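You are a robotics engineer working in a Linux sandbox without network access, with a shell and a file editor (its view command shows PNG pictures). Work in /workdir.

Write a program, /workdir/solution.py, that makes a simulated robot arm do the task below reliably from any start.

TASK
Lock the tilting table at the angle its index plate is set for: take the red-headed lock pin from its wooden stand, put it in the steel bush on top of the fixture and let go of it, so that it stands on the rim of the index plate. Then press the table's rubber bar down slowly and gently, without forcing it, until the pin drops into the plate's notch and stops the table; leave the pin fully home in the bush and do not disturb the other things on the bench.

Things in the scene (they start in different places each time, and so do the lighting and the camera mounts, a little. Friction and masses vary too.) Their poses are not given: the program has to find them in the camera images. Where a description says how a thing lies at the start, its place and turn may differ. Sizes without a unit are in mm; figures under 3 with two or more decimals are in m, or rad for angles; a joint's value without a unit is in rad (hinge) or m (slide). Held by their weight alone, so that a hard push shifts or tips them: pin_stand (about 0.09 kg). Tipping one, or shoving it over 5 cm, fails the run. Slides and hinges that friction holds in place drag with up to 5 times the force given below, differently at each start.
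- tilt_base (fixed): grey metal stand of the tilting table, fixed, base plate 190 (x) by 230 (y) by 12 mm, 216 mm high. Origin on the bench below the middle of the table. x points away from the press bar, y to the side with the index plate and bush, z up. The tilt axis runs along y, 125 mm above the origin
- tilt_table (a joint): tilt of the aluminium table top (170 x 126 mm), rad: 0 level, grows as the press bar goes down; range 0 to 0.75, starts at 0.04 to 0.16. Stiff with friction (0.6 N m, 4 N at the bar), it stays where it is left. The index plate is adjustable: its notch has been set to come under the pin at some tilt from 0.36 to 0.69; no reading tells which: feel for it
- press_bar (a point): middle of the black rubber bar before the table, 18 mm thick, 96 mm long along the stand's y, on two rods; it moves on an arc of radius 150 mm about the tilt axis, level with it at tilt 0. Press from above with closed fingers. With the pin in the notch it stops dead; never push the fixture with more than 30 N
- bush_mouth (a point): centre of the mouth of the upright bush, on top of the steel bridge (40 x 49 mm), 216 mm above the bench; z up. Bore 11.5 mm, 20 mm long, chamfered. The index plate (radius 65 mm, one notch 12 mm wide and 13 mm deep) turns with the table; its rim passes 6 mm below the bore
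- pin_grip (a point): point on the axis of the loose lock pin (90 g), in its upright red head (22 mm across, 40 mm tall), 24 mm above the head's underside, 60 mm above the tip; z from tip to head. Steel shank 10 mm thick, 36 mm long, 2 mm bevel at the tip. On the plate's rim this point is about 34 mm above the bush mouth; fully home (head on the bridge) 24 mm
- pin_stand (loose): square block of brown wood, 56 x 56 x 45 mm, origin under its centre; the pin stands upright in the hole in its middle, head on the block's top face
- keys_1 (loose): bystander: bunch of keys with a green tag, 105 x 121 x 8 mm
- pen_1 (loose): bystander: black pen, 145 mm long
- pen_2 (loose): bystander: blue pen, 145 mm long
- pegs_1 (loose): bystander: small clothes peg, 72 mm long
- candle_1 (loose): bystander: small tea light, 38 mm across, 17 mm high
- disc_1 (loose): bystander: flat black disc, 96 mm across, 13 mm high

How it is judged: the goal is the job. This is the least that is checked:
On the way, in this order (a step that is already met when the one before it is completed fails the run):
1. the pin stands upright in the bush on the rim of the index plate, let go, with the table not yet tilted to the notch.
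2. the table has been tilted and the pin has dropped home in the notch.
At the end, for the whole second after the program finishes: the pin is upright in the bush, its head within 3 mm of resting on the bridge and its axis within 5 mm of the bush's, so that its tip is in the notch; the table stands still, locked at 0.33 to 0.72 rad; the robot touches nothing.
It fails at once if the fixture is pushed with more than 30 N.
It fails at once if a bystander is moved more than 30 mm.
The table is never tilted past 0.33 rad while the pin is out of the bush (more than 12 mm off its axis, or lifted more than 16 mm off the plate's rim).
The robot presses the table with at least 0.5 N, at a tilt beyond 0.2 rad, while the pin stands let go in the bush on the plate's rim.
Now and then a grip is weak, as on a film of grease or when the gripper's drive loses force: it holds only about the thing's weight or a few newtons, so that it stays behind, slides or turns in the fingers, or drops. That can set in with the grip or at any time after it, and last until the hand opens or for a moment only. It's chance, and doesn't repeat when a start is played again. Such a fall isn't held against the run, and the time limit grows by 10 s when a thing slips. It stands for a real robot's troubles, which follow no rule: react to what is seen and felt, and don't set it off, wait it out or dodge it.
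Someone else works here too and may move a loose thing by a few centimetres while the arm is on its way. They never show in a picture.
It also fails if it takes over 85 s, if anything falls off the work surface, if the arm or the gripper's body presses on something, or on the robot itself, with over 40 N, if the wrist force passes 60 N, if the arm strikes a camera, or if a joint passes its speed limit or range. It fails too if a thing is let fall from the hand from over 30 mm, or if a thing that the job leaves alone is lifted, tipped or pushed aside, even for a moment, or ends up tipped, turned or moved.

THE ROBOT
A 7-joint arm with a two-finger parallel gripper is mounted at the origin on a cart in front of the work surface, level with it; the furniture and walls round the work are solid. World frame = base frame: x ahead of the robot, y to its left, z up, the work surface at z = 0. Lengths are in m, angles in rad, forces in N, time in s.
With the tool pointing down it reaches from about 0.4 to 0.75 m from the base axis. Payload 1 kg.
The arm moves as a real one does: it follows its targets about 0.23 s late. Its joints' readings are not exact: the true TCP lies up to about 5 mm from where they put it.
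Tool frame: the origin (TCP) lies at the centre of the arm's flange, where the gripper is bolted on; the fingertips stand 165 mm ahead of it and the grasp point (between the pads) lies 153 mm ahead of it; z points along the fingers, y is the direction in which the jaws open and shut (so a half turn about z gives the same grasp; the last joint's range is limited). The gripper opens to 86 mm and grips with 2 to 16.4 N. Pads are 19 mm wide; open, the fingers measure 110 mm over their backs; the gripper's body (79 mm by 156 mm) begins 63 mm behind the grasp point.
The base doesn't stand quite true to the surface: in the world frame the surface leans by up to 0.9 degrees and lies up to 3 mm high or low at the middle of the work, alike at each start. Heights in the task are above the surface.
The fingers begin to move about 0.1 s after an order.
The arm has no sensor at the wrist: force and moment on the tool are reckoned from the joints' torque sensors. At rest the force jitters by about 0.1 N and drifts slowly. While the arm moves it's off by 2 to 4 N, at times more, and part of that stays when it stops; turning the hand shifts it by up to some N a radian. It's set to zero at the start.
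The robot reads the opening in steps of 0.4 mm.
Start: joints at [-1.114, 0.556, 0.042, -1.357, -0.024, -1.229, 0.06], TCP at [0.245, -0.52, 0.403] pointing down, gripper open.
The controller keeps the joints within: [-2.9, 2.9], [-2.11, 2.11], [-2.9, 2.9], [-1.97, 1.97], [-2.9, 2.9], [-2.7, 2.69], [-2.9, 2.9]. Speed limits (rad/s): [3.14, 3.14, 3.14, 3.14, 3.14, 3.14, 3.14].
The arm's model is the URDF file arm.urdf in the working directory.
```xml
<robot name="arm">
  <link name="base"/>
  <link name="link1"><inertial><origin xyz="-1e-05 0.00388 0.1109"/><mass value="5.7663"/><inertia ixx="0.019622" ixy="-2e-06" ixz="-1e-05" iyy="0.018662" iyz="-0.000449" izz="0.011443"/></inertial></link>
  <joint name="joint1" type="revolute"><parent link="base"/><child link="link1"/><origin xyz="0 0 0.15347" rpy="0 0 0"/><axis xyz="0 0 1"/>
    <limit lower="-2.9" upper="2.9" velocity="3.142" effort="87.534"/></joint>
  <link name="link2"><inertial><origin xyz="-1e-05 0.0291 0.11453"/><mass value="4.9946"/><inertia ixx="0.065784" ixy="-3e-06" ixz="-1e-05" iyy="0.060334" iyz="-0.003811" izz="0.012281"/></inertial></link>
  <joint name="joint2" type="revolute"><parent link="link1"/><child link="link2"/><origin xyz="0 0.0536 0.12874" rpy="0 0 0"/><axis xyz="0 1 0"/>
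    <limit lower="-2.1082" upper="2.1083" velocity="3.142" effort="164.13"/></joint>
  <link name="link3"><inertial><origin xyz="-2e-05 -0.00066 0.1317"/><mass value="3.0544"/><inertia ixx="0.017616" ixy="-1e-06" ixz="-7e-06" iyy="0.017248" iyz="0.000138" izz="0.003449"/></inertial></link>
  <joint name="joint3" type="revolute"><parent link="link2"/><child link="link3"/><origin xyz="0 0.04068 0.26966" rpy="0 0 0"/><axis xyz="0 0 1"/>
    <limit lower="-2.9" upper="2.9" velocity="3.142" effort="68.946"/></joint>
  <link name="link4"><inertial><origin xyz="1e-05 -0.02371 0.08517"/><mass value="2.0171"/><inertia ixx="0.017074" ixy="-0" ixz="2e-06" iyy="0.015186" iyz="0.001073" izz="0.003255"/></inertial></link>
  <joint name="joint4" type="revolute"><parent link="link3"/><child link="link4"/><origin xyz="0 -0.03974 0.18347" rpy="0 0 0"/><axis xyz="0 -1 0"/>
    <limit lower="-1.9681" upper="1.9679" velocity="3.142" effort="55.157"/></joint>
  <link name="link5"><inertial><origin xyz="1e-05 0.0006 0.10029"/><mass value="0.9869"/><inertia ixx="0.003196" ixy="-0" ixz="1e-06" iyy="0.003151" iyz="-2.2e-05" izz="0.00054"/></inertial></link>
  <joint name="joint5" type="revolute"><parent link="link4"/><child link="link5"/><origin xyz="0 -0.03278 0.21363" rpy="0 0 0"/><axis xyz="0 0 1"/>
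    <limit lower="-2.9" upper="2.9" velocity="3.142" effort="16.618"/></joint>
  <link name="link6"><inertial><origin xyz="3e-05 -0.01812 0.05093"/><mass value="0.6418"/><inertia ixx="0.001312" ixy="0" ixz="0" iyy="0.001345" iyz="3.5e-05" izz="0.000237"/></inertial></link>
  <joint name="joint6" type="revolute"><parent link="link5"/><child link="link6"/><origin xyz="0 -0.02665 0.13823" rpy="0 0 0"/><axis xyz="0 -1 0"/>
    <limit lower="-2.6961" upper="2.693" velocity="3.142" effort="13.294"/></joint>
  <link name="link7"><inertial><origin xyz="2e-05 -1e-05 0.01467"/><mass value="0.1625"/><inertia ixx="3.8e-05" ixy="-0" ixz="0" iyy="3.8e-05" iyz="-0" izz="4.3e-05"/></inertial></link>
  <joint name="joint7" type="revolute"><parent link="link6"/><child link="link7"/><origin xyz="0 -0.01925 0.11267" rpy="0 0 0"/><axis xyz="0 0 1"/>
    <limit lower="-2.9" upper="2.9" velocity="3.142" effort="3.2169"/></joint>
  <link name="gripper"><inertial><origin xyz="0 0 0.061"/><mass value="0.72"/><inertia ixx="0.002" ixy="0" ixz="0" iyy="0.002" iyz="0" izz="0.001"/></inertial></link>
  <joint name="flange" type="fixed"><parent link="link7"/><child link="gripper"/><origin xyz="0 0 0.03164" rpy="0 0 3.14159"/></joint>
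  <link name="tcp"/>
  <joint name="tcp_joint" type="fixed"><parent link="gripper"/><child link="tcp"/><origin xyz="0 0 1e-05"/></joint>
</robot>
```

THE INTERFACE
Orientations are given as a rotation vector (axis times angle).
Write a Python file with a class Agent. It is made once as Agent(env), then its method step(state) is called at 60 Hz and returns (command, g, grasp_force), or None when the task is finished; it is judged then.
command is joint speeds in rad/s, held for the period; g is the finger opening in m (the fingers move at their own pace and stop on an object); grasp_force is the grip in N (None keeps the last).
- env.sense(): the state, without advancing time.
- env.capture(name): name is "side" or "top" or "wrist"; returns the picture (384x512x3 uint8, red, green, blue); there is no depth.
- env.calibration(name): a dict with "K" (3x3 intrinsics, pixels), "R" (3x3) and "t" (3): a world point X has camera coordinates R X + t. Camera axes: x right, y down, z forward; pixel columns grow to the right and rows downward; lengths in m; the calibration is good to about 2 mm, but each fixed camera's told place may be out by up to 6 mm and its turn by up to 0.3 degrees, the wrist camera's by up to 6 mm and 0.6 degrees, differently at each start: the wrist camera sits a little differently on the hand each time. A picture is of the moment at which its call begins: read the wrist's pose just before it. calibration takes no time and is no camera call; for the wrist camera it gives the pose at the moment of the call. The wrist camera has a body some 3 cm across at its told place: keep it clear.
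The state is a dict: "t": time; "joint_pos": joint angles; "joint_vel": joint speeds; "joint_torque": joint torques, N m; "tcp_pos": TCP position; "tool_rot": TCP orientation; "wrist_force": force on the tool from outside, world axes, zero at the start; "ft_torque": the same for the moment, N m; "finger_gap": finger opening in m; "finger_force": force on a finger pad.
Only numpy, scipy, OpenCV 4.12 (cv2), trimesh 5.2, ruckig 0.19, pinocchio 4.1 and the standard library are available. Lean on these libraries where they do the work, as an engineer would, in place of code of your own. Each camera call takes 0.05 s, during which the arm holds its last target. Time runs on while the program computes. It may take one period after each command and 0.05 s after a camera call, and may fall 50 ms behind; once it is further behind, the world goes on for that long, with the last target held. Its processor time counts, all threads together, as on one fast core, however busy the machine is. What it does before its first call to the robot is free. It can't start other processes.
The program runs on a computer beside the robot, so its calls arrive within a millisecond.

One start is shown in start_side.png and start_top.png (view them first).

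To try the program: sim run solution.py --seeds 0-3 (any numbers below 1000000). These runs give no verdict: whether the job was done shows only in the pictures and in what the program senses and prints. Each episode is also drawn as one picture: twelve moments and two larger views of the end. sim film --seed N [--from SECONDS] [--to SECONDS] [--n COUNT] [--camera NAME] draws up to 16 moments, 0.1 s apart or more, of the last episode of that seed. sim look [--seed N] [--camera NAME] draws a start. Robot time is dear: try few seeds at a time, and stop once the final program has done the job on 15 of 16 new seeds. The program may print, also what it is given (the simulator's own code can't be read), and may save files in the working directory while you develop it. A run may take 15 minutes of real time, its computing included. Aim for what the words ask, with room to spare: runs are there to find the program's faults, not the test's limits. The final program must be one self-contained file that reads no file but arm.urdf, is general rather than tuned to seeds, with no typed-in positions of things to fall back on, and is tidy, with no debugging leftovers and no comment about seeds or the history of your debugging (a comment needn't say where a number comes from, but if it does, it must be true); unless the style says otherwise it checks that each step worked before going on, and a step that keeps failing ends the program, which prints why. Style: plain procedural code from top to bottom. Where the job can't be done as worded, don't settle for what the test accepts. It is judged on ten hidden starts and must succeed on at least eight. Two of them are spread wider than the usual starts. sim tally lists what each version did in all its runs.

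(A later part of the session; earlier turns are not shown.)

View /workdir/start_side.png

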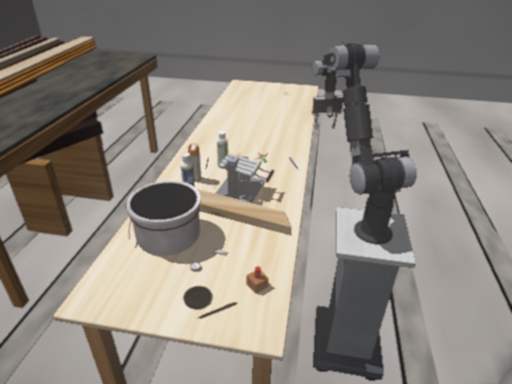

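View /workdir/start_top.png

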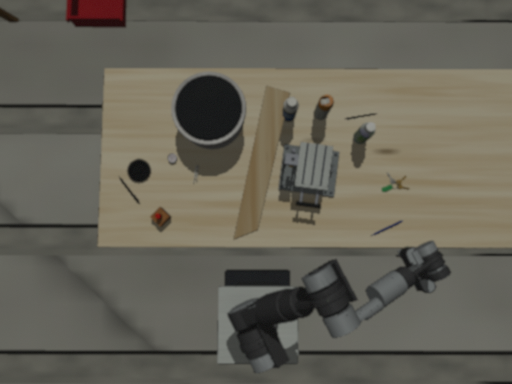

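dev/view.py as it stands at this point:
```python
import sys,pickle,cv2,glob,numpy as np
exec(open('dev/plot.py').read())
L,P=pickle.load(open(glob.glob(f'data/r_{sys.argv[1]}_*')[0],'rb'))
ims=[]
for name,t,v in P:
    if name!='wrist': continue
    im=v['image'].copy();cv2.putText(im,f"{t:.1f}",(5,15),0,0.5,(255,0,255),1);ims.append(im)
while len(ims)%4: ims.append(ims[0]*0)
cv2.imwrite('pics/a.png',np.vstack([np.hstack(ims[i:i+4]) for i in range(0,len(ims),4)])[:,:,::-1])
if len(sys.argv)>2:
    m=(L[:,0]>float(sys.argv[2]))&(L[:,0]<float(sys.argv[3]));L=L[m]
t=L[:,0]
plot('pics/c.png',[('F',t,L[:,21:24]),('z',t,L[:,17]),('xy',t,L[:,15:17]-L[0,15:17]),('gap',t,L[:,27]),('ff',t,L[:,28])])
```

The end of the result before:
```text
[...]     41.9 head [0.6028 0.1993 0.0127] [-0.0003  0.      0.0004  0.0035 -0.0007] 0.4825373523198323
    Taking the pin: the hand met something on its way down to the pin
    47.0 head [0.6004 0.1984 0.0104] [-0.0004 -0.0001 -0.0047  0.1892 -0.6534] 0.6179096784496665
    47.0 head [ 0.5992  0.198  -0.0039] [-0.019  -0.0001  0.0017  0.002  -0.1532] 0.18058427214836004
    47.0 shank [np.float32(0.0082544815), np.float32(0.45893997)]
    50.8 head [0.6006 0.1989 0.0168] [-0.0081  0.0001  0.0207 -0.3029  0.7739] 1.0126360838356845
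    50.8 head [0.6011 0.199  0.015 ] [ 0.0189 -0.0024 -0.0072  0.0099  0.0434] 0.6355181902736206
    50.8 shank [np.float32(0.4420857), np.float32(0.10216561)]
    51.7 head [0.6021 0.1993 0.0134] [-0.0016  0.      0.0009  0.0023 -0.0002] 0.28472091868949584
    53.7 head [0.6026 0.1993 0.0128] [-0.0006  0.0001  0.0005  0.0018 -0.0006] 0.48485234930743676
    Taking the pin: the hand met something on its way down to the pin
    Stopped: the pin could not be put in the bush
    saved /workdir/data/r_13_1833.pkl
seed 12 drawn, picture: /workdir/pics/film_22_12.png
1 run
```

```bash
cd /workdir; python3 dev/view.py 13 27 32; cp pics/a.png pics/b.png; python3 dev/view.py 12 36 62
```

View /workdir/pics/a.png

View /workdir/pics/b.png

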